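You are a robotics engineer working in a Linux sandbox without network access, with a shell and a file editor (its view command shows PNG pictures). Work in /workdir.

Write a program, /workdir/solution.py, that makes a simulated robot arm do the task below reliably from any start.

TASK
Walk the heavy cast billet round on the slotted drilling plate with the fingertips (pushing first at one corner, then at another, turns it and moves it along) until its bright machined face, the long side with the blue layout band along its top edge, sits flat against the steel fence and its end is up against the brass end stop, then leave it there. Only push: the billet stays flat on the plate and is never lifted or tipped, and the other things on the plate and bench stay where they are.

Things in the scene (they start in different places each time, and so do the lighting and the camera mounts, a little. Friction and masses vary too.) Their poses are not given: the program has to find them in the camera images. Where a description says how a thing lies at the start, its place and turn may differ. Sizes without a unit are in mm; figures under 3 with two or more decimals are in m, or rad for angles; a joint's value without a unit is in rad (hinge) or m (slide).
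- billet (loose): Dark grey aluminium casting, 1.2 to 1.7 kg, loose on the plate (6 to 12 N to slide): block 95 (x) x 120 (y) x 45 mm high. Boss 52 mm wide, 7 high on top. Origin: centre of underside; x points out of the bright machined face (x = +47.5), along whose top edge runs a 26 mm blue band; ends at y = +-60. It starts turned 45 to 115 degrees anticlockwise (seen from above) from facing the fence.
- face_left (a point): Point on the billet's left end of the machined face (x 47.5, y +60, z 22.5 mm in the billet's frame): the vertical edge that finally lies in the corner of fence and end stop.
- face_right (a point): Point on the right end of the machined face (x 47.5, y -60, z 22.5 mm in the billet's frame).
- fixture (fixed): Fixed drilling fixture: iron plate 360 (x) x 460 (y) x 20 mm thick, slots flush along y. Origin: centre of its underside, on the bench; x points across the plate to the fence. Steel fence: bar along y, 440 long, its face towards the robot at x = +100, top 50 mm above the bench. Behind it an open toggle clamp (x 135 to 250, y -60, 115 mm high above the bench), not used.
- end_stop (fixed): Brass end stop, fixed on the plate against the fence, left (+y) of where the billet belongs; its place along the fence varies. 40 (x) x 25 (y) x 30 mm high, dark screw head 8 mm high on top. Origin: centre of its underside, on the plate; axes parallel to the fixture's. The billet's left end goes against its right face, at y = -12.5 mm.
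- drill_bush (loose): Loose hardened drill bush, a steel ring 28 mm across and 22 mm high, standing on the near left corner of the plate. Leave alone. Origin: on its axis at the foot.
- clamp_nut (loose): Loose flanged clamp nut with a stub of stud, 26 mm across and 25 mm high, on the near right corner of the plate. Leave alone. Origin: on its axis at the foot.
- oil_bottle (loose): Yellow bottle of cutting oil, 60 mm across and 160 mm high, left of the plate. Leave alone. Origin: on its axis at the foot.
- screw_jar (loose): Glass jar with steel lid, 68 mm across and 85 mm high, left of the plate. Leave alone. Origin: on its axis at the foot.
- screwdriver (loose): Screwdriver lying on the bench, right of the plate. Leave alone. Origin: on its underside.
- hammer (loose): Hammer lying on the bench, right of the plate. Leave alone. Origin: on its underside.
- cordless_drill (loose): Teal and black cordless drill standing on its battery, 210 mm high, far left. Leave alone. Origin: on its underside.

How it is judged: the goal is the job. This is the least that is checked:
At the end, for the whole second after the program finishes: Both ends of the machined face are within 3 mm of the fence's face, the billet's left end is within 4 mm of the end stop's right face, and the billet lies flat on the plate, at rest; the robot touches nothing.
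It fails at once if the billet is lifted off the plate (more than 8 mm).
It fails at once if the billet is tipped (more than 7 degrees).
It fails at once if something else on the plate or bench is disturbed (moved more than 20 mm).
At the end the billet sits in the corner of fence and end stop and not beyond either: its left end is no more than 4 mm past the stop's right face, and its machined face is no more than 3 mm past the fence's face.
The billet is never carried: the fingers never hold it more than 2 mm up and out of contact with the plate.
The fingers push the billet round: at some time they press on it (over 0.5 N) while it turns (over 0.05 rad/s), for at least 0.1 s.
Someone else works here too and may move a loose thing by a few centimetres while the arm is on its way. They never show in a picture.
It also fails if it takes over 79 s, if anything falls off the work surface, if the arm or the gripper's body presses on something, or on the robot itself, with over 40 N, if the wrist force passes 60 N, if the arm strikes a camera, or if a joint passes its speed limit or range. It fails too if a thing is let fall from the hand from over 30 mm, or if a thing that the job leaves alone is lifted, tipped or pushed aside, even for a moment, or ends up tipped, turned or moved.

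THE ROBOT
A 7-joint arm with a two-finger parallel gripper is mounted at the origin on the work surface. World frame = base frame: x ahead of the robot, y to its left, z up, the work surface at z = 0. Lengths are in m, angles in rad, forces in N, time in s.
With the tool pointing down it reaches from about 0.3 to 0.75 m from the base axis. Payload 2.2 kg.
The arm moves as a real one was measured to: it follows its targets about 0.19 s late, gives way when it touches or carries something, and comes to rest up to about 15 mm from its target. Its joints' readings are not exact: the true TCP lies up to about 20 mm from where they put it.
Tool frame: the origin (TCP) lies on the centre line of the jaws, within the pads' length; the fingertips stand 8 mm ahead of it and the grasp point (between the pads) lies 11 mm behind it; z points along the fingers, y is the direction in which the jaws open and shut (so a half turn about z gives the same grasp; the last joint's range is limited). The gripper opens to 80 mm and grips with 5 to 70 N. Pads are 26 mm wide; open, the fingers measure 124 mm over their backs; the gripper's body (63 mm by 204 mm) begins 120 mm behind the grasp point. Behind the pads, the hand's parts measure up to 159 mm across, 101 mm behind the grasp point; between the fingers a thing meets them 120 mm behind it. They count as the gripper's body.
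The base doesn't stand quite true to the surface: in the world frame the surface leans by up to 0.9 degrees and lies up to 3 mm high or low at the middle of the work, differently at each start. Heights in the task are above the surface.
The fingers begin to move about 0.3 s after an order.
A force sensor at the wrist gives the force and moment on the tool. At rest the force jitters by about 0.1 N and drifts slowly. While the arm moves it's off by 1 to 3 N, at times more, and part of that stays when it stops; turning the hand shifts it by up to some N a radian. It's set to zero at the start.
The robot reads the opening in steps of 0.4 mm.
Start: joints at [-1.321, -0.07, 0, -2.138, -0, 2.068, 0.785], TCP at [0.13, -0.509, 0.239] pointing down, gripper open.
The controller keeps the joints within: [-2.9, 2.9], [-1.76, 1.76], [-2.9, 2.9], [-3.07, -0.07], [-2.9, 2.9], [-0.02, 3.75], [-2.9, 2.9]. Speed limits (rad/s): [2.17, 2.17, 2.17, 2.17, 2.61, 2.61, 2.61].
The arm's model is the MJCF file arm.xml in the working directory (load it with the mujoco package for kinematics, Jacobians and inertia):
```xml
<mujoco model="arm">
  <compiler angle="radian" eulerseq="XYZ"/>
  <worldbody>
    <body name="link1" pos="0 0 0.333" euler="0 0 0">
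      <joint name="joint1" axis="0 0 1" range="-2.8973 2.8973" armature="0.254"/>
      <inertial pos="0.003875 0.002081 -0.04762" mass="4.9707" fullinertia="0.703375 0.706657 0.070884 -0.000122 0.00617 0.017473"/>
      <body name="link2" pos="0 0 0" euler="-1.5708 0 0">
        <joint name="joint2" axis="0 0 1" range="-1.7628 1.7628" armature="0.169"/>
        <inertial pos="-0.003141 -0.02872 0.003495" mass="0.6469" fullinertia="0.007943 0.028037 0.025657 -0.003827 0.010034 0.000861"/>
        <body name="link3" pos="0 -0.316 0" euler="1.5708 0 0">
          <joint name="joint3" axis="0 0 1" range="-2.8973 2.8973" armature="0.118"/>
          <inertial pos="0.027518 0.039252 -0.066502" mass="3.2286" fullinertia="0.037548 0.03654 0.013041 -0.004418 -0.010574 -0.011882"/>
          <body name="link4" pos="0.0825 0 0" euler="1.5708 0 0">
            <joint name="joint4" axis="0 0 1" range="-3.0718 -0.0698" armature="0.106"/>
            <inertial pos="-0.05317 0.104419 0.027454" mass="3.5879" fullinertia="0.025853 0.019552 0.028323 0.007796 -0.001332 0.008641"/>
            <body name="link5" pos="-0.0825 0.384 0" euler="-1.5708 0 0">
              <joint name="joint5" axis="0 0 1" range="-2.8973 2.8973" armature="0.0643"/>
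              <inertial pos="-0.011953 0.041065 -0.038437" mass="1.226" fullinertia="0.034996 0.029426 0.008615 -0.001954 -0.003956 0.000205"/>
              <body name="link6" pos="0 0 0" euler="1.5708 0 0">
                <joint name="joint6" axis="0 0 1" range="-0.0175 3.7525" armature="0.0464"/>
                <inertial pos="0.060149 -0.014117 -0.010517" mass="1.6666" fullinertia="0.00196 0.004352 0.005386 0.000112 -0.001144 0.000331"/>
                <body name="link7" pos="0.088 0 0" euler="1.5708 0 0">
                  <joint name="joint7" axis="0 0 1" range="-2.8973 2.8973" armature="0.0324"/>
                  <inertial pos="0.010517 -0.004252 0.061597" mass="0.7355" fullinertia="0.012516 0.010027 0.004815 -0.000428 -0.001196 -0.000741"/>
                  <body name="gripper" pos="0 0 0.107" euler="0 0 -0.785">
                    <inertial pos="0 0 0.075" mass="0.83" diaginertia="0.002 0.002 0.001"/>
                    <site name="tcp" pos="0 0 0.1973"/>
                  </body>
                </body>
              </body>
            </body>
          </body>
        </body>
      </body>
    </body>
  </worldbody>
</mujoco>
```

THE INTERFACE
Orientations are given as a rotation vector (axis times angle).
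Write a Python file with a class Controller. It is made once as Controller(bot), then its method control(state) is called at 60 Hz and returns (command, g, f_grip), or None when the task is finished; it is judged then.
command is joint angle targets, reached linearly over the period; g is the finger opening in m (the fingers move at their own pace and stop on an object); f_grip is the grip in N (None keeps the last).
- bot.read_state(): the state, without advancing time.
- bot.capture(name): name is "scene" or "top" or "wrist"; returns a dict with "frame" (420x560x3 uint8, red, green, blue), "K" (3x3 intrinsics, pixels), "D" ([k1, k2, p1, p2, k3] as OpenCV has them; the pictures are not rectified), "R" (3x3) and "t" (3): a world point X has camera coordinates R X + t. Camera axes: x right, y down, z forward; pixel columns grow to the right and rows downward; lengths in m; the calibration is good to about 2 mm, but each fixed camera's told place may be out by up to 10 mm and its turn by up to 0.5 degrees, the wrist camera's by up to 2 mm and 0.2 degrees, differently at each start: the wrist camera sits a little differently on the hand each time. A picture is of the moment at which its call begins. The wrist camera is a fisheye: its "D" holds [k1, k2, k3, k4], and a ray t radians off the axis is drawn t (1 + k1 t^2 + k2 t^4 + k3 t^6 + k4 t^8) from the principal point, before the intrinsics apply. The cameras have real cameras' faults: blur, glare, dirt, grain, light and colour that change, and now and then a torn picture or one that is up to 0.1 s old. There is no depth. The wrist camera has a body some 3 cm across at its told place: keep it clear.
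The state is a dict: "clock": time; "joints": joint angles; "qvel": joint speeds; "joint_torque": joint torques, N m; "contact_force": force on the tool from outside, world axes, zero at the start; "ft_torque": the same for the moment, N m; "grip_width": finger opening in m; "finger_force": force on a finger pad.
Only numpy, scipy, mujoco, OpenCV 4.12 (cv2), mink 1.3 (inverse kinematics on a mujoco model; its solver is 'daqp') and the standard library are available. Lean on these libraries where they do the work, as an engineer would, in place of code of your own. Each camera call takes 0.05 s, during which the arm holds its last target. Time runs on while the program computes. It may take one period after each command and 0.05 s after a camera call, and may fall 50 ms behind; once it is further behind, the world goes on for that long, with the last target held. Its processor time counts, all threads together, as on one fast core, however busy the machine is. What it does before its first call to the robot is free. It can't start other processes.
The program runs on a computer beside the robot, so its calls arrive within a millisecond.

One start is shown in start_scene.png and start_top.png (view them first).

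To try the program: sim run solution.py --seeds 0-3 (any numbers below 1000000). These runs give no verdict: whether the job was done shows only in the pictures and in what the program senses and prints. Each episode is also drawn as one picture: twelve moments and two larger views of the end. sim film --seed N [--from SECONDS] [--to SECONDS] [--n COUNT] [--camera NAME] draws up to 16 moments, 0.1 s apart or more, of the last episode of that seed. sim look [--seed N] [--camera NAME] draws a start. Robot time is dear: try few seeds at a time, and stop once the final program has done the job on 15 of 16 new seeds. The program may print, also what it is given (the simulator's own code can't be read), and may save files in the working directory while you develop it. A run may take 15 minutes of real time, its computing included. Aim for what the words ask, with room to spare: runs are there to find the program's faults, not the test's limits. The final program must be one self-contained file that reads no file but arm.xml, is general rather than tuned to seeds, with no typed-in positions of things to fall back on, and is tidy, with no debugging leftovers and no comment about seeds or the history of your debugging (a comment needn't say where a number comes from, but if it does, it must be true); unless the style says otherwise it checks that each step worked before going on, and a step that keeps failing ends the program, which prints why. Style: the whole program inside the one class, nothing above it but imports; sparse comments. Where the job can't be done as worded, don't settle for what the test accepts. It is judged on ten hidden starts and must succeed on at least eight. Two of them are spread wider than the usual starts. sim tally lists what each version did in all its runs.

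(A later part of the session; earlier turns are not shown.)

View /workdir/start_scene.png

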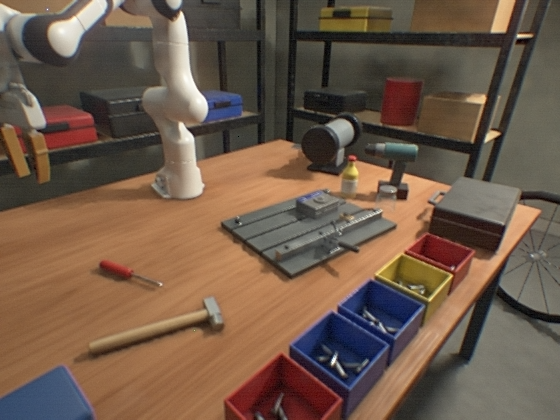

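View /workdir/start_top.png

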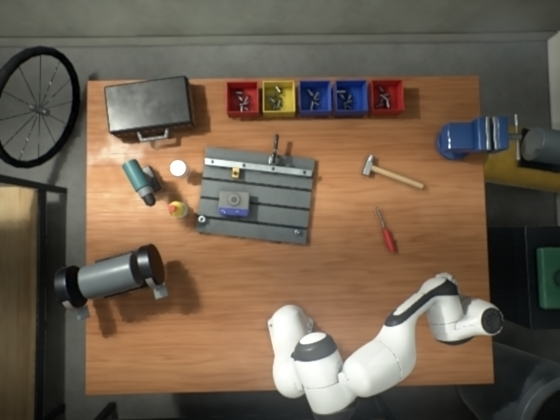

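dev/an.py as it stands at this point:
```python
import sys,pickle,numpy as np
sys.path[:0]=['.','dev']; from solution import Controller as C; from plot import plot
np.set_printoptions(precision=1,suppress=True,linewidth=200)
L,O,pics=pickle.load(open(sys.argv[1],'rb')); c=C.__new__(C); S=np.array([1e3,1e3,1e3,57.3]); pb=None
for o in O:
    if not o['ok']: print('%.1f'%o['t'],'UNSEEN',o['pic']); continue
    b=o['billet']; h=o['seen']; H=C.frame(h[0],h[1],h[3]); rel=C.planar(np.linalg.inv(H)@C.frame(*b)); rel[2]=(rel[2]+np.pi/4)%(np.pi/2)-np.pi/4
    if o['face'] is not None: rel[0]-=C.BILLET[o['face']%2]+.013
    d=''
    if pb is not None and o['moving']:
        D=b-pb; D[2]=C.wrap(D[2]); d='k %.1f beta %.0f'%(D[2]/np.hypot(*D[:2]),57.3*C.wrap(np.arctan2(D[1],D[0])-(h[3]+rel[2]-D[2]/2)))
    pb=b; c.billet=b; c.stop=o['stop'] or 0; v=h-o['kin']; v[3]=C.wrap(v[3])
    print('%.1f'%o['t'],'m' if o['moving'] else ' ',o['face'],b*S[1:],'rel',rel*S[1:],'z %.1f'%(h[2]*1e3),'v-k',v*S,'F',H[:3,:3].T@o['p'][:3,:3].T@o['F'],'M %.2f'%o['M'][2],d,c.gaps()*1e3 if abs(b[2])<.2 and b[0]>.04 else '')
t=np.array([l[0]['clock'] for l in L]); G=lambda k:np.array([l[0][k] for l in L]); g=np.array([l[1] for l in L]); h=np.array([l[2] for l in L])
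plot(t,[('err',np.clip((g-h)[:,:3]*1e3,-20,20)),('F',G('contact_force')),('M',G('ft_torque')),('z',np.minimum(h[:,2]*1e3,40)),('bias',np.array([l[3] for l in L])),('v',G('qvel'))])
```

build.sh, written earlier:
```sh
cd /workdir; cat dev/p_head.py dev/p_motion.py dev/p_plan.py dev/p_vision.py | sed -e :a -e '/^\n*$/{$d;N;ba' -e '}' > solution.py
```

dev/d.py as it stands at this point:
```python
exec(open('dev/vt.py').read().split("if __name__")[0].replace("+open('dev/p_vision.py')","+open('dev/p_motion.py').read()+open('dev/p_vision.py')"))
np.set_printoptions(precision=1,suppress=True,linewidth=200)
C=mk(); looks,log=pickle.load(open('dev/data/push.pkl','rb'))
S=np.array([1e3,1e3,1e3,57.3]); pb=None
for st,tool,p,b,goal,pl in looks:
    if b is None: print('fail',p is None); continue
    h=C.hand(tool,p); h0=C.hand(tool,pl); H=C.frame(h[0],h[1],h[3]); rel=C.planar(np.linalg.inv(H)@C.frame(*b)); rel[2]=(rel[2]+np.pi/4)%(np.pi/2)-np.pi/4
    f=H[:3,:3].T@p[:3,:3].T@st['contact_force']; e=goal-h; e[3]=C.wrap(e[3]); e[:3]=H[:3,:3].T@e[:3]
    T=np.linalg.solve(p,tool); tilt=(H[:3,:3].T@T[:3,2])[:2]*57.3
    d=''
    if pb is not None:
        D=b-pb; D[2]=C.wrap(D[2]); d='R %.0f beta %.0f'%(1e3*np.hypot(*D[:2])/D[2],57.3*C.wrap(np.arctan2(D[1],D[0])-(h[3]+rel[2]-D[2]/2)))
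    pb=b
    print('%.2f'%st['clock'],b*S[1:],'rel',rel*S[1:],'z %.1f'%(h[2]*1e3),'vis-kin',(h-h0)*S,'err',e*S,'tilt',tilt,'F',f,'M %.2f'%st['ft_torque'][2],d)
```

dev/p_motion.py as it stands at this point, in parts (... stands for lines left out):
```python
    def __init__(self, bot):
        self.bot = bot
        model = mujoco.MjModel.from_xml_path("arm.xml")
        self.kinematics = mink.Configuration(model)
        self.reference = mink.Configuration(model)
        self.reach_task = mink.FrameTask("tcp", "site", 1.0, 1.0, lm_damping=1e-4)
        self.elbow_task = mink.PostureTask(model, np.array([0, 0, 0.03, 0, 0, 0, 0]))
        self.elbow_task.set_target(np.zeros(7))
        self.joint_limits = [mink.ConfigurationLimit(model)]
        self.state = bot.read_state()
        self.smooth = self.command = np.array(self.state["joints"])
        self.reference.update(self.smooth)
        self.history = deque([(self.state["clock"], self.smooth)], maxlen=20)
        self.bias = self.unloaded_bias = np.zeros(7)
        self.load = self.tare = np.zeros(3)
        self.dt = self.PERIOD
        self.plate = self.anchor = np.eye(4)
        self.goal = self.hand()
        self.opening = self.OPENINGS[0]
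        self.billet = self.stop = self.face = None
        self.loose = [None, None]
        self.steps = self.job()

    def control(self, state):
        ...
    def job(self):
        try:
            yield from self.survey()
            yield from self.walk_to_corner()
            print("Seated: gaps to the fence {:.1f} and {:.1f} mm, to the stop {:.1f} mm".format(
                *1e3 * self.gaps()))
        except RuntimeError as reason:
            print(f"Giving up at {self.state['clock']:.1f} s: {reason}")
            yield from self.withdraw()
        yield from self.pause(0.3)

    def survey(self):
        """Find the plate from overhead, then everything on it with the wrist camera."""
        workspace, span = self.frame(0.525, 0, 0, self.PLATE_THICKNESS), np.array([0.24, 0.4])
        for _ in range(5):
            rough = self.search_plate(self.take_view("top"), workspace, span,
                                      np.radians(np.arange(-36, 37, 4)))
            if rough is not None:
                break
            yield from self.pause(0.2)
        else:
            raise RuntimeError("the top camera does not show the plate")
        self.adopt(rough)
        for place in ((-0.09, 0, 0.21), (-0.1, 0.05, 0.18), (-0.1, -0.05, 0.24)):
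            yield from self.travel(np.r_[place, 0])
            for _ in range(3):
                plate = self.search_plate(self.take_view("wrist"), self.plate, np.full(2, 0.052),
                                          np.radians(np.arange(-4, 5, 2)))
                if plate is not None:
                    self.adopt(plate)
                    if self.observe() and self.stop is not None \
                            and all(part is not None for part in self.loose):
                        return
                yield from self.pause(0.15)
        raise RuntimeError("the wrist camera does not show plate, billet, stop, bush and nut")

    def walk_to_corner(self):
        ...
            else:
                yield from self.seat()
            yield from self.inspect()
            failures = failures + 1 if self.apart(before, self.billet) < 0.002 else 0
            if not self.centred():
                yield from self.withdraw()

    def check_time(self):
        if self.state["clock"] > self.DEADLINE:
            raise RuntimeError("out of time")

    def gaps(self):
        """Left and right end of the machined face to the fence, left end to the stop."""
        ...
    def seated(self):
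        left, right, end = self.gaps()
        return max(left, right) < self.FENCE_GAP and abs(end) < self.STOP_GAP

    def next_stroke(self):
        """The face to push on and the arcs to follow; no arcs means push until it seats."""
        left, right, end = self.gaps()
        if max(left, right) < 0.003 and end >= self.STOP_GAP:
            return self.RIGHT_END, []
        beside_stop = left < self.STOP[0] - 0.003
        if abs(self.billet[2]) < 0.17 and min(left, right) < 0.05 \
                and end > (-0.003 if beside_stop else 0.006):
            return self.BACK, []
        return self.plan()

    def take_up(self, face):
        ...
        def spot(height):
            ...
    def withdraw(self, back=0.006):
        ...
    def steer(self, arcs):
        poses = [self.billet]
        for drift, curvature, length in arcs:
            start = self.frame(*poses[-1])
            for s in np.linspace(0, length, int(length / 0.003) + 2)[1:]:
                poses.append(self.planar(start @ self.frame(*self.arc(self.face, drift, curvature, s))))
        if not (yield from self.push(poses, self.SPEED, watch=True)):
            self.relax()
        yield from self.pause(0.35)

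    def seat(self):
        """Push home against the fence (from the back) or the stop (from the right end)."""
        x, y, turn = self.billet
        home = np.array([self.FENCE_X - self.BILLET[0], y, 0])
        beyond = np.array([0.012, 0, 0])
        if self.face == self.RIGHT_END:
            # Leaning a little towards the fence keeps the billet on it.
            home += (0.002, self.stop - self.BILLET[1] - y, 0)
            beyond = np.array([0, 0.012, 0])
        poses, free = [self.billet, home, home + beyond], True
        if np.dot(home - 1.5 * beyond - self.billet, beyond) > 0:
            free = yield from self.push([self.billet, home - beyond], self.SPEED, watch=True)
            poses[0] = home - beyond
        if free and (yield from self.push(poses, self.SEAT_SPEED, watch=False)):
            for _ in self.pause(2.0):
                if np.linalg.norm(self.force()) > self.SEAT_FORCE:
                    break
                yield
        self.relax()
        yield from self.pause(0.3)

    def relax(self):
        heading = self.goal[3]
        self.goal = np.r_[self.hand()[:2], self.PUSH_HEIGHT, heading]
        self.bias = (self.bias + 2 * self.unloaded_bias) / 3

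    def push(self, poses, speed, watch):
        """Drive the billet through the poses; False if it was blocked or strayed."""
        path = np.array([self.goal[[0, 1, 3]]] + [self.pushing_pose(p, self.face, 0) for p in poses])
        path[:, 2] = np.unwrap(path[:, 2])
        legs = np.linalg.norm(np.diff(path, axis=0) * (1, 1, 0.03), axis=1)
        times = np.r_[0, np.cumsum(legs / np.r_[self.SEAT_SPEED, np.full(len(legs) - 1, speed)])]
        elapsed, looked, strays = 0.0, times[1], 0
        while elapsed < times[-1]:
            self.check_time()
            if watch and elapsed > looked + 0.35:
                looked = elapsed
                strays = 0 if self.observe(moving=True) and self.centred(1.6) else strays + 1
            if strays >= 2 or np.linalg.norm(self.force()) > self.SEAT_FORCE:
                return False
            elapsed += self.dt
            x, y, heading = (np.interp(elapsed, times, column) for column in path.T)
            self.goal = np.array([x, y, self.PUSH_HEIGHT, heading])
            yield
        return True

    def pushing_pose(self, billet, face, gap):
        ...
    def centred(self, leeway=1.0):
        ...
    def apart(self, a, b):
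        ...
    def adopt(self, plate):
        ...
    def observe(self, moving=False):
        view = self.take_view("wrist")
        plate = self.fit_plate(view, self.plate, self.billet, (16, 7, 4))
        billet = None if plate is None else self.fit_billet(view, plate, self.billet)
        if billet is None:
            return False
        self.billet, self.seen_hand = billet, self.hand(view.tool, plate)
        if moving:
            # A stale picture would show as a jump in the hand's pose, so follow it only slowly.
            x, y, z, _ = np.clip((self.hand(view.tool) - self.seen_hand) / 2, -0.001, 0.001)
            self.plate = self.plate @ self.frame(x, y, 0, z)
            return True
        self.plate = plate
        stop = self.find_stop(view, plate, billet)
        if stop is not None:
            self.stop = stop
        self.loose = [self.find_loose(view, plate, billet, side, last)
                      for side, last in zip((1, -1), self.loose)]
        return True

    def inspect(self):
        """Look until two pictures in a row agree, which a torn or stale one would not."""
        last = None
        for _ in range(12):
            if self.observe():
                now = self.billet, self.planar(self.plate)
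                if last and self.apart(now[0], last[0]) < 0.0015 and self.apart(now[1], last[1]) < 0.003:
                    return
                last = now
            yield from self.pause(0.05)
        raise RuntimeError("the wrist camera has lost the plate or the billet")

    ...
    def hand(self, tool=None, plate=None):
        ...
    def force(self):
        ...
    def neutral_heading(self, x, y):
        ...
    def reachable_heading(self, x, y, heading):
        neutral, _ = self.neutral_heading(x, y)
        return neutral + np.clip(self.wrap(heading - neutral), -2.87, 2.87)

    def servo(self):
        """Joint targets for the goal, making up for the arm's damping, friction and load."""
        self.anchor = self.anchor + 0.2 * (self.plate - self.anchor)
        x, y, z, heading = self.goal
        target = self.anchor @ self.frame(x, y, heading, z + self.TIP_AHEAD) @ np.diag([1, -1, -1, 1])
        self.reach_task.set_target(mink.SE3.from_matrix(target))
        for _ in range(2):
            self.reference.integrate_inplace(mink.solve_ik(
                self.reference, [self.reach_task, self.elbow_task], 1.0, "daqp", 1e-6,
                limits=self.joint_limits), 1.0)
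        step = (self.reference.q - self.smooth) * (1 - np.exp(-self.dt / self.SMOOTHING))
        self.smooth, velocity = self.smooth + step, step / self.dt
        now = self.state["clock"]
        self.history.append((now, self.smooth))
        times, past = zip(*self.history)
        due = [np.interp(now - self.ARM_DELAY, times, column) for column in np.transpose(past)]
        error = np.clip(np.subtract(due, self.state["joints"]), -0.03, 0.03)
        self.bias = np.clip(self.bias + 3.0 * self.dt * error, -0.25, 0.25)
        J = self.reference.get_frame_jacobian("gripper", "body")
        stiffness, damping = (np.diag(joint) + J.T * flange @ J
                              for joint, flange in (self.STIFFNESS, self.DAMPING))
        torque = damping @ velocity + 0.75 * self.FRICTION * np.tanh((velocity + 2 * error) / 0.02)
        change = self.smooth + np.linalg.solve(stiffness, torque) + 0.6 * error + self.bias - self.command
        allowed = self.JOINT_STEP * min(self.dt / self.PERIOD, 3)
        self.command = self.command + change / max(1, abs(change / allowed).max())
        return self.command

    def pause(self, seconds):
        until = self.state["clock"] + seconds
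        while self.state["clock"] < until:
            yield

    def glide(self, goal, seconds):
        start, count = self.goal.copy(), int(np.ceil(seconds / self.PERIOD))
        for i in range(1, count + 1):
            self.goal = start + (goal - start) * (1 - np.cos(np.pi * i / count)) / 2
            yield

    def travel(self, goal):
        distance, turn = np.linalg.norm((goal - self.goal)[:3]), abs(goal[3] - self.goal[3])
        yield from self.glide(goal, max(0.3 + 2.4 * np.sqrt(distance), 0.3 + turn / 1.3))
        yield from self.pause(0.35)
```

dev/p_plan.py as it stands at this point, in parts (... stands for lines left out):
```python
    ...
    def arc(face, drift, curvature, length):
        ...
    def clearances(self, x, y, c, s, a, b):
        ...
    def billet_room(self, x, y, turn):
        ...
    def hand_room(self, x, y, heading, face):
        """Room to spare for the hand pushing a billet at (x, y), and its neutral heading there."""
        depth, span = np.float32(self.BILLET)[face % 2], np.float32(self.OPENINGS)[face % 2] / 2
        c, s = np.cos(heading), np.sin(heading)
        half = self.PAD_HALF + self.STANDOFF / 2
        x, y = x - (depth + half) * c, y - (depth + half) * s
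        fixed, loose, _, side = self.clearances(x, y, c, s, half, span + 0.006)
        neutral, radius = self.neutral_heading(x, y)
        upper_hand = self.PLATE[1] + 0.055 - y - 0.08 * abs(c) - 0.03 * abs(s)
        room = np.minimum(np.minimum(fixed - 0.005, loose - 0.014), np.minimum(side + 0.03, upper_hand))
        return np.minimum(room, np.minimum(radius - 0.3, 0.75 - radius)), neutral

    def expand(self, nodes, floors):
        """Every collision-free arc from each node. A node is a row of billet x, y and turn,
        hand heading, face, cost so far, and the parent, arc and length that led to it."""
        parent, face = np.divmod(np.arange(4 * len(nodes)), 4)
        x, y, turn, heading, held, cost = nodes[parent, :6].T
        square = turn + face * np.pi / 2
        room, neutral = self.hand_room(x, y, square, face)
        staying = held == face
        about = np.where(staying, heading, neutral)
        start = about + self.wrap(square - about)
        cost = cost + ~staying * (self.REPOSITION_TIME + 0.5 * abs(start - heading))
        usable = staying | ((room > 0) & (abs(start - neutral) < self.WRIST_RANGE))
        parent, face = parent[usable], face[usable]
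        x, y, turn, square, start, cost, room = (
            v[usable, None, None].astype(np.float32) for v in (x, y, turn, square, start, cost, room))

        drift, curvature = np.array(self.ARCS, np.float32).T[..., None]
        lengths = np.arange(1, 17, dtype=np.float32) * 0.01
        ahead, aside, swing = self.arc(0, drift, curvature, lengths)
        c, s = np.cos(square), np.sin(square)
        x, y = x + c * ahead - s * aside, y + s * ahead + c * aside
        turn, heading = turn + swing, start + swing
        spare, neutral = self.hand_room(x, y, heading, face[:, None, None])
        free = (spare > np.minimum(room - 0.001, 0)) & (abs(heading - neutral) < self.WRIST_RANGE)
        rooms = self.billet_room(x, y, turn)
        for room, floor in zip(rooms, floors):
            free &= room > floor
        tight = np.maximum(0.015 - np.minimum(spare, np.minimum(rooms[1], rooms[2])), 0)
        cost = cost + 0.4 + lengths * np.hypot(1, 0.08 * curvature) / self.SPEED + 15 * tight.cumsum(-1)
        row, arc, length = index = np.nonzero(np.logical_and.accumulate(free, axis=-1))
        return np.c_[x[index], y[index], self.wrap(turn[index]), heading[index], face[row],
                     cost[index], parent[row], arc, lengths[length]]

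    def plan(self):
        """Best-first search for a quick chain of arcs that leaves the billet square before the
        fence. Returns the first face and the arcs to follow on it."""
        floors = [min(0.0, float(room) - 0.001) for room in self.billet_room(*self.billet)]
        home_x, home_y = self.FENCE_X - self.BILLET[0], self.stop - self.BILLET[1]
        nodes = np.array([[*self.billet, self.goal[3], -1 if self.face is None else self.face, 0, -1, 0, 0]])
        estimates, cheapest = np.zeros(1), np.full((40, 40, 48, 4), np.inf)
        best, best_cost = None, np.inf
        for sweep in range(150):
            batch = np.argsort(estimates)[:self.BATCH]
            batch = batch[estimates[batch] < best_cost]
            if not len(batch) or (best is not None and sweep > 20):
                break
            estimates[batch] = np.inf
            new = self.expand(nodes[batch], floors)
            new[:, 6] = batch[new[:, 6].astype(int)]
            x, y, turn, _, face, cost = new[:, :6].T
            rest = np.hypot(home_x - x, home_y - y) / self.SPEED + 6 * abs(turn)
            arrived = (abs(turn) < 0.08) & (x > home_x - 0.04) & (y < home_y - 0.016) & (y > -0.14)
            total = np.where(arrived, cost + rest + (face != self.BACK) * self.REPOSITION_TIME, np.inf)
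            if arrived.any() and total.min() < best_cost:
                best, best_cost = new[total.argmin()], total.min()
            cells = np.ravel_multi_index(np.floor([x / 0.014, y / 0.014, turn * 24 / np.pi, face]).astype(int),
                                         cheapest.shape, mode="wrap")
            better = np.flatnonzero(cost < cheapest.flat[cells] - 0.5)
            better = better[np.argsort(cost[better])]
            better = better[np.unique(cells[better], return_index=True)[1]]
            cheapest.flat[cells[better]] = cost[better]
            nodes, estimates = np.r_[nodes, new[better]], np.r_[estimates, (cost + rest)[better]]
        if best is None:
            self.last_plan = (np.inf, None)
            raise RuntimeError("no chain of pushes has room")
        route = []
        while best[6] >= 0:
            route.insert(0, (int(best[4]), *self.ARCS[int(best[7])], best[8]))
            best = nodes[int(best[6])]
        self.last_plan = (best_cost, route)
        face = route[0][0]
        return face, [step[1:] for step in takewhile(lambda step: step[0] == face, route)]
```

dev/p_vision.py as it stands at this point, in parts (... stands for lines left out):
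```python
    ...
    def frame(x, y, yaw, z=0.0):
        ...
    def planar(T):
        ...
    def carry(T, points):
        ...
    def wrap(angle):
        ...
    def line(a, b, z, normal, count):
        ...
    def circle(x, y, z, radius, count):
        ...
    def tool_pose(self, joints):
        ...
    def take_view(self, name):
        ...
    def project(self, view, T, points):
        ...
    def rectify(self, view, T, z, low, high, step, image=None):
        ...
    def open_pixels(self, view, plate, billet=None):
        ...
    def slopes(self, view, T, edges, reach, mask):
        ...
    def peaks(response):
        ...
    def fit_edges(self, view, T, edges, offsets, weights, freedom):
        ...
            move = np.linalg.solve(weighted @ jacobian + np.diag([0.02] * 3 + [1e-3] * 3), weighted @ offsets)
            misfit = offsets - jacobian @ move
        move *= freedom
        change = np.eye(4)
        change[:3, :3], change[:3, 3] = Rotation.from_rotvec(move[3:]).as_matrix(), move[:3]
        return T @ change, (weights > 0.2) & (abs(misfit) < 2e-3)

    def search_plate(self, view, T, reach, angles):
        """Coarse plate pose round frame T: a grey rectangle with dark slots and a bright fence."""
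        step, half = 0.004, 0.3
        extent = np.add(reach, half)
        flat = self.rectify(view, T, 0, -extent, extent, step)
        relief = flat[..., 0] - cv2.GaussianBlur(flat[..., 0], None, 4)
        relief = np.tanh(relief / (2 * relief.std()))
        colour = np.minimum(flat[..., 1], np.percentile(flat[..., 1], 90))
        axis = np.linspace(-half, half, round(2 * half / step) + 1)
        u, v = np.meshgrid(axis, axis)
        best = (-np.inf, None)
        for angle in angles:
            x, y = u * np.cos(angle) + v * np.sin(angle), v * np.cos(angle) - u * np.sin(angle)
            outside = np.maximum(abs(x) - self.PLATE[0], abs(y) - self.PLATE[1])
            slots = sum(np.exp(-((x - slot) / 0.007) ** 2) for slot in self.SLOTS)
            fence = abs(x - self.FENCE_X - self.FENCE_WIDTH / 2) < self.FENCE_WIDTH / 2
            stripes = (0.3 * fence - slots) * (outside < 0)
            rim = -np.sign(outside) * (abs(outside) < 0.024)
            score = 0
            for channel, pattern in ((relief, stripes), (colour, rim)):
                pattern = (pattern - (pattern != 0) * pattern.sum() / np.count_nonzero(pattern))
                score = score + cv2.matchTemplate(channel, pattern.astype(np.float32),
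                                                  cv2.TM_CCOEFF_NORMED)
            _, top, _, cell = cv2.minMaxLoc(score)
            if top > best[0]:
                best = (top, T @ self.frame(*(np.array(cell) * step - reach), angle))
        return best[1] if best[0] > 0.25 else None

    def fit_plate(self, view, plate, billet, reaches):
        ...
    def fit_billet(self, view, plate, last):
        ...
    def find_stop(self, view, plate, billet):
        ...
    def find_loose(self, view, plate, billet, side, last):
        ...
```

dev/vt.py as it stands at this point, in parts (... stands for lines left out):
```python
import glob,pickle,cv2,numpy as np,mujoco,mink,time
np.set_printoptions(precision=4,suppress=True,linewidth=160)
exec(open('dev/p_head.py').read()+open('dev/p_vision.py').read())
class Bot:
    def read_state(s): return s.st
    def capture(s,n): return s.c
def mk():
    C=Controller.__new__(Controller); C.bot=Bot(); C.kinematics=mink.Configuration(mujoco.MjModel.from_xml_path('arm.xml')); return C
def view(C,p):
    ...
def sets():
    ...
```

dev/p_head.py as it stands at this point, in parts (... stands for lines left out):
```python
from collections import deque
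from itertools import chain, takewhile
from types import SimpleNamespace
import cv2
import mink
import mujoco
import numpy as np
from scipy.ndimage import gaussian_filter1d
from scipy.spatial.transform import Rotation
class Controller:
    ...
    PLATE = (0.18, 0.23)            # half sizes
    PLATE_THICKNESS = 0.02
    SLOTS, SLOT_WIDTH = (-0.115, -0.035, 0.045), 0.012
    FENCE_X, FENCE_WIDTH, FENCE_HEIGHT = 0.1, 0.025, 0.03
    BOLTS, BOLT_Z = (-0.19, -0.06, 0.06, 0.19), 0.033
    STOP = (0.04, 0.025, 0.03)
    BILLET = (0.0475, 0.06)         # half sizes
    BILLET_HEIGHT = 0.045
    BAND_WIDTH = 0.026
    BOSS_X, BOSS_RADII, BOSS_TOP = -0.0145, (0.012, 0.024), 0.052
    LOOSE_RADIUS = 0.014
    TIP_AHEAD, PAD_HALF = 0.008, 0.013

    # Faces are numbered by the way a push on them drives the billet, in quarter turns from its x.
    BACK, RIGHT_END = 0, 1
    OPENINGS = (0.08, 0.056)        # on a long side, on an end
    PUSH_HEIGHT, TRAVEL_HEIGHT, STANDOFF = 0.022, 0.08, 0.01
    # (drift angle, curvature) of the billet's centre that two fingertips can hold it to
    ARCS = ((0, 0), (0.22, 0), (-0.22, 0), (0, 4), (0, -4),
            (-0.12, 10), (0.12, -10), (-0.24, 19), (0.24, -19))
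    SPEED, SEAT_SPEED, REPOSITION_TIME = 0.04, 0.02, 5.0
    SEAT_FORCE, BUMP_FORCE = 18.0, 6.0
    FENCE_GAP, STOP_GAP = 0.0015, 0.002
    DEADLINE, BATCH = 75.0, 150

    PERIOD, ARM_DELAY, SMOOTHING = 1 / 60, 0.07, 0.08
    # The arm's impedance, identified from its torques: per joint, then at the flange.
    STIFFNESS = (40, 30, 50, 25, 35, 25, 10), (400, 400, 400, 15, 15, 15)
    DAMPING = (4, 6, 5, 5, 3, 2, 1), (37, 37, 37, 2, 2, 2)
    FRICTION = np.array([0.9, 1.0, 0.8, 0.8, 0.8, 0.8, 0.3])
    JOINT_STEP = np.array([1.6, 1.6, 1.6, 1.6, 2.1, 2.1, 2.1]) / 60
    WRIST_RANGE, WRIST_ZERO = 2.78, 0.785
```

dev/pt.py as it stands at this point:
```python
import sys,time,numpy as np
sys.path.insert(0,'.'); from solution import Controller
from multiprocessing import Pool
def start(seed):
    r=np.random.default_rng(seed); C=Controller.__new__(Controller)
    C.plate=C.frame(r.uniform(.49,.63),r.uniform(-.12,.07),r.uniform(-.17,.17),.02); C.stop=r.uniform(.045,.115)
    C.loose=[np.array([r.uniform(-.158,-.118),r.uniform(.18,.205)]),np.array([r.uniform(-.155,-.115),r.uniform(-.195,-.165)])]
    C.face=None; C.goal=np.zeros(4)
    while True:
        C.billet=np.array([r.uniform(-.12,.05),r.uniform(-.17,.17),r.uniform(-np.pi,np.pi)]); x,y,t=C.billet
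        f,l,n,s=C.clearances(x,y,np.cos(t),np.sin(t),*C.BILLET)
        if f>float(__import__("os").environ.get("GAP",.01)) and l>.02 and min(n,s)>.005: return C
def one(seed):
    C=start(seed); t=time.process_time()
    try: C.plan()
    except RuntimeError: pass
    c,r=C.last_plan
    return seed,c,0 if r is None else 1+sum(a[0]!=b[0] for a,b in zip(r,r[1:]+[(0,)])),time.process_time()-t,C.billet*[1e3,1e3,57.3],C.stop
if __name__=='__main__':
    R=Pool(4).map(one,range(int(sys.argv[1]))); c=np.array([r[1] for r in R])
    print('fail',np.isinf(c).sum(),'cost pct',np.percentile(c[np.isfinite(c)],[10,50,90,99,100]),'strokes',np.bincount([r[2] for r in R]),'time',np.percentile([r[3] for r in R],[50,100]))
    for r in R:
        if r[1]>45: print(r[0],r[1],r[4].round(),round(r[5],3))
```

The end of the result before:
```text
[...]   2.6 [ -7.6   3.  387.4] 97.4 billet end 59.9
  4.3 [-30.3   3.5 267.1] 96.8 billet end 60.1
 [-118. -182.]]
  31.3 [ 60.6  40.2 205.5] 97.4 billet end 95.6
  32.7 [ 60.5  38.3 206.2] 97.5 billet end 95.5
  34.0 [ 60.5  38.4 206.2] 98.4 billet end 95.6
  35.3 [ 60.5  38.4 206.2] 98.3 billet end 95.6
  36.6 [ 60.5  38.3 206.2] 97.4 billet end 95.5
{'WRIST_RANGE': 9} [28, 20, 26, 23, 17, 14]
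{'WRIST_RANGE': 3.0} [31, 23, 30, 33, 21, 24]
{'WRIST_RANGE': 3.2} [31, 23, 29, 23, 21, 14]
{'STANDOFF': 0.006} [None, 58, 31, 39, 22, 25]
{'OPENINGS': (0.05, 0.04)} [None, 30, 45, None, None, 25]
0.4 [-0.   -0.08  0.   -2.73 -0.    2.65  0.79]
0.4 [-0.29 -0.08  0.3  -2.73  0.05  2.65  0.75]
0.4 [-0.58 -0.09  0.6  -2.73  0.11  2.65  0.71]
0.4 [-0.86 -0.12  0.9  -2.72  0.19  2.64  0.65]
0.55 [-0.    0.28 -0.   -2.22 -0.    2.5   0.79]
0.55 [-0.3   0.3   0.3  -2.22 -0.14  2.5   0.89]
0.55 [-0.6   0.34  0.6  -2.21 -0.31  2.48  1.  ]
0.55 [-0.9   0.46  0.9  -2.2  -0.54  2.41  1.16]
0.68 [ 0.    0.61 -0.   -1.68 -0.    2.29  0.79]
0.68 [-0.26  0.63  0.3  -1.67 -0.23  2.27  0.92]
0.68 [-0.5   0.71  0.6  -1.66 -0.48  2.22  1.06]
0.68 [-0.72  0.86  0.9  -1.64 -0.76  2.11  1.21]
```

```bash
cd /workdir; python - <<'E'
s=open('dev/p_motion.py').read()
a=s.index("    def survey(self)"); b=s.index("    def check_time")
s=s[:a]+'''    def locate_plate(self):
        """Search the arm's whole reach in the top camera's picture."""
        centre, span = self.frame(0.525, 0, 0, self.PLATE_THICKNESS), np.array([0.24, 0.4])
        for _ in range(5):
            plate = self.search_plate(self.take_view("top"), centre, span, np.arange(-36, 37, 4))
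            if plate is not None:
                self.adopt(plate)
                return
            yield from self.pause(0.2)
        raise RuntimeError("the top camera does not show the plate")

    def survey(self):
        """Find everything on the plate with the wrist camera, from other spots if need be."""
        for spot in ((-0.09, 0, 0.21), (-0.1, 0.05, 0.19), (-0.1, -0.05, 0.24)):
            self.check_time()
            yield from self.travel(np.r_[spot, 0])
            self.billet = self.stop = None
            self.loose, self.stop_felt = [None, None], False
            plate = self.search_plate(self.take_view("wrist"), self.plate, np.full(2, 0.052),
                                      np.arange(-4, 5, 2))
            if plate is None:
                continue
            self.adopt(plate)
            try:
                yield from self.inspect()
            except TimeoutError:
                continue
            if all(found is not None for found in (self.stop, *self.loose)):
                return
        raise RuntimeError("the wrist camera does not show plate, billet, stop, bush and nut")

    def walk_to_corner(self):
        failures = 0
        while failures < 4:
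            self.check_time()
            try:
                progressed = yield from self.stroke()
                if self.seated():
                    yield from self.withdraw()
                    yield from self.inspect()
                    if self.seated():
                        return
            except TimeoutError:
                progressed = False
                yield from self.withdraw()
                yield from self.survey()
            failures = 0 if progressed else failures + 1
        raise RuntimeError("four tries in a row failed to move the billet or to keep it in sight")

    def stroke(self):
        """One push, from the choice of face to a look at the result. True if the billet moved."""
        face, arcs = self.next_stroke()
        before = self.billet
        if face != self.face:
            yield from self.withdraw()
            if not (yield from self.take_up(face)):
                return False
        self.opening = self.openings[face % 2]
        if arcs:
            yield from self.steer(arcs)
        else:
            yield from self.seat()
        if not self.centred():
            yield from self.withdraw()
        return self.apart(before, self.billet) > 0.002

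'''+s[b:]
s=s.replace("            yield from self.survey()\n            yield from self.walk","            yield from self.locate_plate()\n            yield from self.survey()\n            yield from self.walk")
s=s.replace("        self.opening = self.OPENINGS[0]\n","        self.openings, self.standoff = self.STANCES[0]\n        self.opening = self.openings[0]\n")
s=s.replace("        self.billet = self.stop = self.face = None\n        self.loose = [None, None]\n","        self.billet = self.stop = self.face = self.seen_hand = None\n        self.loose, self.stop_felt = [None, None], False\n")
s=s.replace("self.OPENINGS","self.openings").replace("self.STANDOFF","self.standoff")
s=s.replace("return max(left, right) < self.FENCE_GAP and abs(end) < self.STOP_GAP","return self.stop_felt and max(abs(left), abs(right), abs(end)) < self.SEATED_GAP")
s=s.replace("if max(left, right) < 0.003 and end >= self.STOP_GAP:","""short_of_stop = end >= self.SEATED_GAP or not self.stop_felt
        if max(left, right) < 2 * self.SEATED_GAP and abs(self.billet[2]) < 0.1 \\
                and end > -0.004 and short_of_stop:""")
s=s.replace("end > (-0.003 if beside_stop","end > (-0.004 if beside_stop")
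s=s.replace('''        yield from self.pause(0.35)

    def seat''','''        yield from self.pause(0.35)
        yield from self.inspect()

    def seat''')
a=s.index("        if free and (yield"); b=s.index("    def relax")
s=s[:a]+'''        if free:
            yield from self.push(poses, self.SEAT_SPEED, watch=False)
        for _ in self.pause(2.0 if free else 0):
            if self.blocked():
                break
            yield
        pressed = self.blocked()
        self.relax()
        yield from self.pause(0.3)
        yield from self.inspect()
        end = self.gaps()[2]
        if pressed and self.face == self.RIGHT_END and abs(end) < 0.004:
            # Touch places the stop's face better than its blurred brass edge does.
            self.stop, self.stop_felt = self.stop - end, True

    def blocked(self):
        return np.linalg.norm(self.force()) > self.SEAT_FORCE

'''+s[b:]
s=s.replace("if strays >= 2 or np.linalg.norm(self.force()) > self.SEAT_FORCE:","if strays >= 2 or self.blocked():")
s=s.replace('''        stop = self.find_stop(view, plate, billet)
''','''        stop = None if self.stop_felt else self.find_stop(view, plate, billet)
''')
s=s.replace('raise RuntimeError("the wrist camera has lost the plate or the billet")','raise TimeoutError("no steady sight of plate and billet")')
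s=s.replace('''    def glide(self, goal, seconds):
''','''    def glide(self, goal, seconds, arch=0.0):
''').replace('''            self.goal = start + (goal - start) * (1 - np.cos(np.pi * i / count)) / 2
''','''            phase = np.pi * i / count
            self.goal = start + (goal - start) * (1 - np.cos(phase)) / 2
            self.goal[2] += arch * np.sin(phase) ** 2
''').replace('''        yield from self.glide(goal, max(0.3 + 2.4 * np.sqrt(distance), 0.3 + turn / 1.3))''','''        # The bottle and the jar stand just off the plate's left edge.
        arch = 0.08 if max(goal[1], self.goal[1]) > self.PLATE[1] - 0.06 else 0.0
        yield from self.glide(goal, 0.3 + max(2.4 * np.sqrt(distance + arch), turn / 1.3), arch)''')
s=s.replace("np.clip(self.wrap(heading - neutral), -2.87, 2.87)","np.clip(self.wrap(heading - neutral), -self.WRIST_LIMIT, self.WRIST_LIMIT)")
s=s.replace('''        return self.command
''','''        self.command[6] = np.clip(self.command[6], -self.WRIST_LIMIT, self.WRIST_LIMIT)
        return self.command
''')
open('dev/p_motion.py','w').write(s)

s=open('dev/p_plan.py').read()
s=s.replace("self.OPENINGS","self.openings").replace("self.STANDOFF","self.standoff").replace("self.WRIST_RANGE","self.WRIST_PLANNED")
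s=s.replace('''    def plan(self):
        """Best-first search for a quick chain of arcs that leaves the billet square before the
        fence. Returns the first face and the arcs to follow on it."""
''','''    def plan(self):
        """The face and arcs of the first stroke. In a tight spot the hand narrows its stance."""
        route = self.search()
        if route is None and self.standoff > self.STANCES[1][1]:
            self.openings, self.standoff = self.STANCES[1]
            route = self.search()
        if route is None:
            raise RuntimeError("there is no room for any chain of pushes")
        face = route[0][0]
        return face, [step[1:] for step in takewhile(lambda step: step[0] == face, route)]

    def search(self):
        """Best-first search for a quick chain of arcs that leaves the billet square before the fence."""
''')
a=s.index("        if best is None:")
s=s[:a]+'''        if best is None:
            return None
        route = []
        while best[6] >= 0:
            route.insert(0, (int(best[4]), *self.ARCS[int(best[7])], best[8]))
            best = nodes[int(best[6])]
        return route

'''
open('dev/p_plan.py','w').write(s)
s=open('dev/p_vision.py').read()
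s=s.replace("def search_plate(self, view, T, reach, angles)","def search_plate(self, view, T, reach, degrees)").replace("for angle in angles:","for angle in np.radians(degrees):")
open('dev/p_vision.py','w').write(s)
s=open('dev/p_head.py').read()
s=s.replace("    OPENINGS = (0.08, 0.056)        # on a long side, on an end\n","    # ((opening on a long side, opening on an end), gap left on coming down): usual, then narrow\n    STANCES = ((0.08, 0.056), 0.01), ((0.056, 0.046), 0.006)\n")
s=s.replace("PUSH_HEIGHT, TRAVEL_HEIGHT, STANDOFF = 0.022, 0.08, 0.01","PUSH_HEIGHT, TRAVEL_HEIGHT = 0.022, 0.08").replace("FENCE_GAP, STOP_GAP = 0.0015, 0.002","SEATED_GAP = 0.0015")
s=s.replace("WRIST_RANGE, WRIST_ZERO = 2.78, 0.785","WRIST_ZERO, WRIST_PLANNED, WRIST_LIMIT = 0.785, 2.81, 2.86")
open('dev/p_head.py','w').write(s)
s=open('dev/pt.py').read()
s=s.replace("C.face=None;","C.face=None; C.openings,C.standoff=C.STANCES[0];").replace('''    try: C.plan()
    except RuntimeError: pass
    c,r=C.last_plan''','''    r=C.search()
    if r is None: C.openings,C.standoff=C.STANCES[1]; r=C.search()
    c=np.inf if r is None else sum(a[3]*np.hypot(1,.08*a[2])/.04 for a in r)+5*sum(a[0]!=b[0] for a,b in zip(r,r[1:]+[(0,)]))+5''')
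open('dev/pt.py','w').write(s)
E
sh dev/build.sh; export OMP_NUM_THREADS=1 OPENBLAS_NUM_THREADS=1; GAP=.025 python dev/pt.py 1200; GAP=.01 python dev/pt.py 800; python dev/an.py dev/data/run_18794802392.pkl
```

View /tmp/a.png

```text
fail 1 cost pct [ 7.32492852 14.09376337 18.32390213 24.64238933 34.36807639] strokes [  1 502 628  65   3   1] time [0.04711389 0.61566741]
19 inf [-67. 142. 154.] 0.049
fail 7 cost pct [ 7.330099   14.29673706 18.86710319 25.16091531 29.14676945] strokes [  7 309 425  55   4] time [0.03951479 0.4006538 ]
19 inf [-67. 142. 154.] 0.049
121 inf [20. 33. 79.] 0.086
122 inf [ 23.   1. -90.] 0.06
203 inf [   1.  131. -113.] 0.061
422 inf [ 10. 143. 108.] 0.062
636 inf [  39.    6. -178.] 0.087
660 inf [  7. 145. 147.] 0.085
2.6   None [ -20.6   -0.1 -146.4] rel [67.9 -8.2 35.9] z 205.1 v-k [ 8.3 -0.8 -5.   0. ] F [-0.  -0.1 -0. ] M 0.00  
4.2   None [ -20.5    0.  -146.2] rel [81.4 -0.6  0.8] z 80.6 v-k [ 0.3 -2.2  0.6 -0.1] F [-0.  -0.1  0.2] M 0.01  
4.3   None [ -20.5    0.1 -146.3] rel [81.2 -1.1  0.7] z 81.6 v-k [0.  0.  0.1 0. ] F [0.1 0.  0.2] M -0.01  
6.0   1 [ -20.4    0.  -146.2] rel [ 8.7 -0.9  0.2] z 20.9 v-k [ 1.3 -0.2  0.9 -0. ] F [ 0.  -0.3 -0.1] M 0.00  
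6.0   1 [ -20.4    0.1 -146.2] rel [ 8.8 -1.2  0.2] z 21.2 v-k [ 0.   0.1 -0.1 -0. ] F [-0.1 -0.2 -0. ] M 0.01  
6.8 m 1 [ -19.6   -1.9 -143.6] rel [ 1.2 -1.8 -2.7] z 22.1 v-k [ 0.1  0.2 -0.1 -0. ] F [-2.1  1.7  0.7] M -0.07 k 21.2 beta -15 
7.2 m 1 [ -15.1   -9.7 -133.1] rel [-0.2  1.2  0. ] z 22.0 v-k [ 0.5  0.4 -0.2 -0.1] F [-1.9  0.9  0.8] M -0.05 k 20.2 beta -11 
7.5 m 1 [ -10.4  -14.8 -126. ] rel [ 0.5  0.6 -0.6] z 21.9 v-k [ 0.8  0.4  0.  -0.1] F [-2.   0.8  1. ] M -0.07 k 18.0 beta -8 
7.9 m 1 [  -4.5  -20.1 -117.8] rel [ 0.5  1.3 -0.1] z 21.5 v-k [ 0.7  0.5 -0.1 -0.1] F [-2.6 -0.3  1.1] M -0.07 k 18.1 beta -10 
8.2 m 1 [   0.2  -23.8 -110. ] rel [-0.4  1.3 -0.1] z 21.5 v-k [ 0.8  0.6 -0.1 -0. ] F [-1.8  0.9 -0.3] M 0.00 k 22.6 beta -15 
8.8   1 [   4.9  -27.3 -102.1] rel [-0.6  2.8 -0. ] z 22.0 v-k [ 0.9  0.9  0.1 -0. ] F [-1.7  0.1 -0.2] M -0.00  
8.9   1 [   5.1  -27.3 -102.2] rel [-0.4  2.7 -0. ] z 22.0 v-k [ 0.1  0.1  0.  -0. ] F [-1.8  0.1 -0.2] M 0.04  
12.0   None [   5.   -26.9 -102.1] rel [72.1  3.4  0.5] z 80.4 v-k [-3.6  2.3  1.1  0.1] F [0.1 0.3 0.1] M -0.02  
12.1   None [   4.9  -26.9 -102.1] rel [72.1  3.3  0.5] z 80.5 v-k [-0.1  0.   0.   0. ] F [0.  0.3 0. ] M 0.00  
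13.7   0 [   4.9  -26.9 -102.1] rel [ 9.3 -2.   0.1] z 20.3 v-k [ 1.3 -0.2  0.2 -0. ] F [ 0.1 -0.1 -0.2] M -0.00  
13.8   0 [   4.9  -26.9 -102.1] rel [ 9.3 -2.1  0.1] z 20.5 v-k [-0. -0.  0. -0.] F [ 0.1 -0.  -0.2] M 0.00  
14.6 m 0 [   4.2  -28.  -100.2] rel [-0.2 -1.4 -3.8] z 22.7 v-k [ 0.1  0.2 -0.1 -0.1] F [-2.5  0.3  0.7] M -0.07 k 26.4 beta -22 
14.9 m 0 [  1.  -36.4 -89.3] rel [-2.1  0.1 -1.7] z 22.3 v-k [ 0.4 -0.  -0.3 -0.1] F [-2.2  0.   0.6] M -0.06 k 21.2 beta -16 
15.3 m 0 [ -0.6 -45.4 -79.9] rel [-1.2 -0.1 -0.8] z 21.9 v-k [ 0.7 -0.2 -0.2 -0.1] F [-2.9  0.3  1.2] M -0.05 k 18.0 beta -15 
15.7 m 0 [ -0.5 -54.7 -70.5] rel [-0.4  0.2 -0. ] z 21.6 v-k [ 0.6 -0.4 -0.2 -0.1] F [-2.4  0.8  1.1] M -0.04 k 17.6 beta -14 
16.0 m 0 [  0.9 -62.2 -62. ] rel [-0.5  0.5 -0.1] z 21.5 v-k [ 0.7 -0.1 -0.2 -0.1] F [-2.   0.8  0.8] M -0.06 k 19.5 beta -13 
16.4 m 0 [  2.8 -68.2 -55.2] rel [-1.9  1.1 -1.8] z 21.6 v-k [ 0.6 -0.2  0.  -0.1] F [-2.3  1.2  1.2] M -0.04 k 18.9 beta -15 
16.7 m 0 [  7.2 -76.4 -44.9] rel [-0.4  0.8 -0.1] z 21.5 v-k [ 0.8  0.1 -0.1 -0.1] F [-2.9  0.3  0.7] M -0.07 k 19.2 beta -11 
17.1 m 0 [ 12.4 -82.7 -36.3] rel [-0.3  0.7 -0. ] z 21.3 v-k [ 0.9  0.2 -0.2 -0.1] F [-2.2  1.1  0.7] M -0.06 k 18.3 beta -10 
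17.4 m 0 [ 17.2 -88.4 -27.6] rel [-0.3  0.7  0.1] z 21.3 v-k [ 1.   0.4 -0.2 -0.1] F [-2.3  1.5 -0.1] M -0.05 k 20.5 beta -17 
17.8 m 0 [ 22.  -92.5 -19.1] rel [-0.4  1.5  0. ] z 22.3 v-k [ 0.8  0.5 -0.2 -0.1] F [-2.4  0.1 -1.5] M -0.02 k 23.6 beta -17 
18.1 m 0 [ 28.6 -95.1 -12.4] rel [-2.6  2.2 -1.8] z 22.4 v-k [ 0.6  0.7 -0.3 -0.1] F [-2.8  0.9  0.5] M -0.02 k 16.4 beta -6 
18.6   0 [ 38.2 -98.   -3.7] rel [-0.6  2.5 -0.1] z 22.3 v-k [ 0.9  1.1  0.2 -0. ] F [-2.   0.6 -0.3] M -0.01  
18.7   0 [ 38.2 -98.   -3.7] rel [-0.6  2.6 -0.1] z 22.4 v-k [-0.  0.  0. -0.] F [-2.   0.6 -0.2] M 0.03  
20.8   0 [ 52.5 -96.    0. ] rel [-0.7  1.  -0. ] z 21.7 v-k [-0.2  0.4  0.2 -0. ] F [-6.5  1.5  2.5] M -0.14  [  0.    0.  133.6]
20.9   0 [ 52.6 -96.    0. ] rel [-0.7  1.  -0. ] z 21.7 v-k [0.1 0.  0.1 0. ] F [-6.3  1.6  2.4] M -0.16  [ -0.1  -0.1 133.5]
24.0   None [ 52.8 -95.9   0.1] rel [79.1  1.8 -0.6] z 81.6 v-k [2.  5.  2.2 0. ] F [0.1 0.5 0.3] M 0.02  [ -0.2  -0.4 133.4]
24.1   None [ 52.8 -95.9   0. ] rel [79.1  1.8 -0.6] z 81.4 v-k [-0.  -0.1 -0.1 -0. ] F [0.1 0.5 0.3] M -0.01  [ -0.3  -0.3 133.5]
25.7   1 [ 52.9 -95.9  -0. ] rel [11.1  1.4  0.1] z 20.2 v-k [ 1.3 -1.2  0.1 -0.1] F [ 0.  -0.1  0.1] M -0.00  [ -0.4  -0.3 133.5]
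25.8   1 [ 52.9 -95.8  -0. ] rel [11.   1.4  0.1] z 20.2 v-k [-0.  0. -0. -0.] F [ 0.  -0.1  0. ] M 0.01  [ -0.4  -0.3 133.4]
26.6 m 1 [ 52.7 -94.9  -0.2] rel [-2.1  0.6  0.1] z 22.3 v-k [-0.5 -0.4 -0.3 -0. ] F [-4.6 -0.2 -0.2] M -0.02 k -3.4 beta 13 [ -0.4   0.1 132.7]
26.9 m 1 [ 52.1 -73.3  -0. ] rel [-2.4  0.7 -0. ] z 22.4 v-k [-0.8 -0.1 -0.2  0. ] F [-2.9  0.4  0.2] M 0.00 k 0.2 beta 2 [  0.4   0.5 110.9]
27.3 m 1 [ 52.1 -61.3  -0.1] rel [-0.5  0.6  0. ] z 22.3 v-k [-0.9 -0.3 -0.3 -0. ] F [-3.8 -0.1  0.7] M -0.01 k -0.1 beta 0 [ 0.3  0.6 99. ]
27.6 m 1 [ 52.3 -45.8  -0. ] rel [-2.3  0.7  0. ] z 22.0 v-k [-0.9 -0.3 -0.4  0. ] F [-3.8  0.1  0.8] M -0.00 k 0.1 beta -1 [ 0.2  0.2 83.4]
28.0 m 1 [ 52.2 -34.1   0.1] rel [-2.6  0.7  0.1] z 21.8 v-k [-0.8 -0.6 -0.1  0. ] F [-3.5 -0.1  1.2] M -0.00 k 0.1 beta 0 [ 0.4  0.2 71.6]
28.3 m 1 [ 52.2 -16.6   0. ] rel [-0.4  0.6  0. ] z 21.2 v-k [-1.1 -0.4 -0.8 -0. ] F [-3.8  0.   1.6] M 0.00 k -0.1 beta -0 [ 0.3  0.2 54.1]
28.7 m 1 [52.5 -2.8  0. ] rel [0.1 0.6 0. ] z 21.1 v-k [-0.9 -0.5 -0.6 -0. ] F [-3.6 -0.4  1.2] M 0.01 k -0.0 beta -1 [-0.  -0.  40.4]
29.0 m 1 [52.7 11.2  0. ] rel [0.7 0.6 0. ] z 21.4 v-k [-0.9 -1.4 -0.2  0. ] F [-3.7  0.3  1.2] M 0.01 k 0.0 beta -1 [-0.2 -0.2 26.4]
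31.3   1 [52.6 35.6 -0. ] rel [-0.7  0.7  0.1] z 21.6 v-k [-1.2 -1.2 -0.4  0. ] F [-6.3  0.8  0.5] M 0.04  [-0.1 -0.1  2. ]
31.3   1 [52.6 35.6 -0. ] rel [-0.7  0.7  0.1] z 21.5 v-k [-0.   0.  -0.1 -0. ] F [-6.2  0.7  0.4] M 0.04  [-0.1 -0.   2. ]
32.6   1 [52.6 35.5 -0.1] rel [-1.   0.7  0. ] z 21.5 v-k [-0.   0.1  0.  -0. ] F [-6.6  0.9 -0.3] M 0.06  [-0.2  0.1  2.2]
32.7   1 [52.5 35.5 -0.1] rel [-1.1  0.7  0. ] z 21.3 v-k [-0.   0.  -0.1 -0. ] F [-6.5  0.9 -0.4] M 0.04  [-0.2  0.1  2.2]
34.0   1 [52.6 35.6 -0.2] rel [-1.   0.7  0. ] z 21.3 v-k [-0.   0.1 -0.  -0. ] F [-6.9  0.9 -0.6] M 0.06  [-0.2  0.1  2.9]
34.0   1 [52.5 35.6 -0.2] rel [-1.1  0.7  0. ] z 21.3 v-k [-0.  0. -0. -0.] F [-6.8  0.9 -0.6] M 0.07  [-0.2  0.1  2.9]
35.3   1 [52.6 35.7 -0.2] rel [-1.   0.7  0. ] z 21.3 v-k [0. 0. 0. 0.] F [-6.9  0.9 -0.8] M 0.06  [-0.2  0.1  2.9]
35.3   1 [52.6 35.6 -0.1] rel [-1.   0.6  0. ] z 21.3 v-k [ 0.  -0.1  0.1  0. ] F [-6.9  0.8 -0.8] M 0.06  [-0.2  0.1  2.9]
36.6   1 [52.6 35.7 -0.2] rel [-1.   0.7  0. ] z 21.3 v-k [-0.   0.2 -0.  -0. ] F [-6.9  0.8 -0.8] M 0.05  [-0.2  0.1  2.8]
36.6   1 [52.6 35.5 -0.1] rel [-1.   0.7  0. ] z 21.4 v-k [ 0.  -0.3  0.   0. ] F [-6.9  0.9 -0.8] M 0.05  [-0.2  0.1  2.2]
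```

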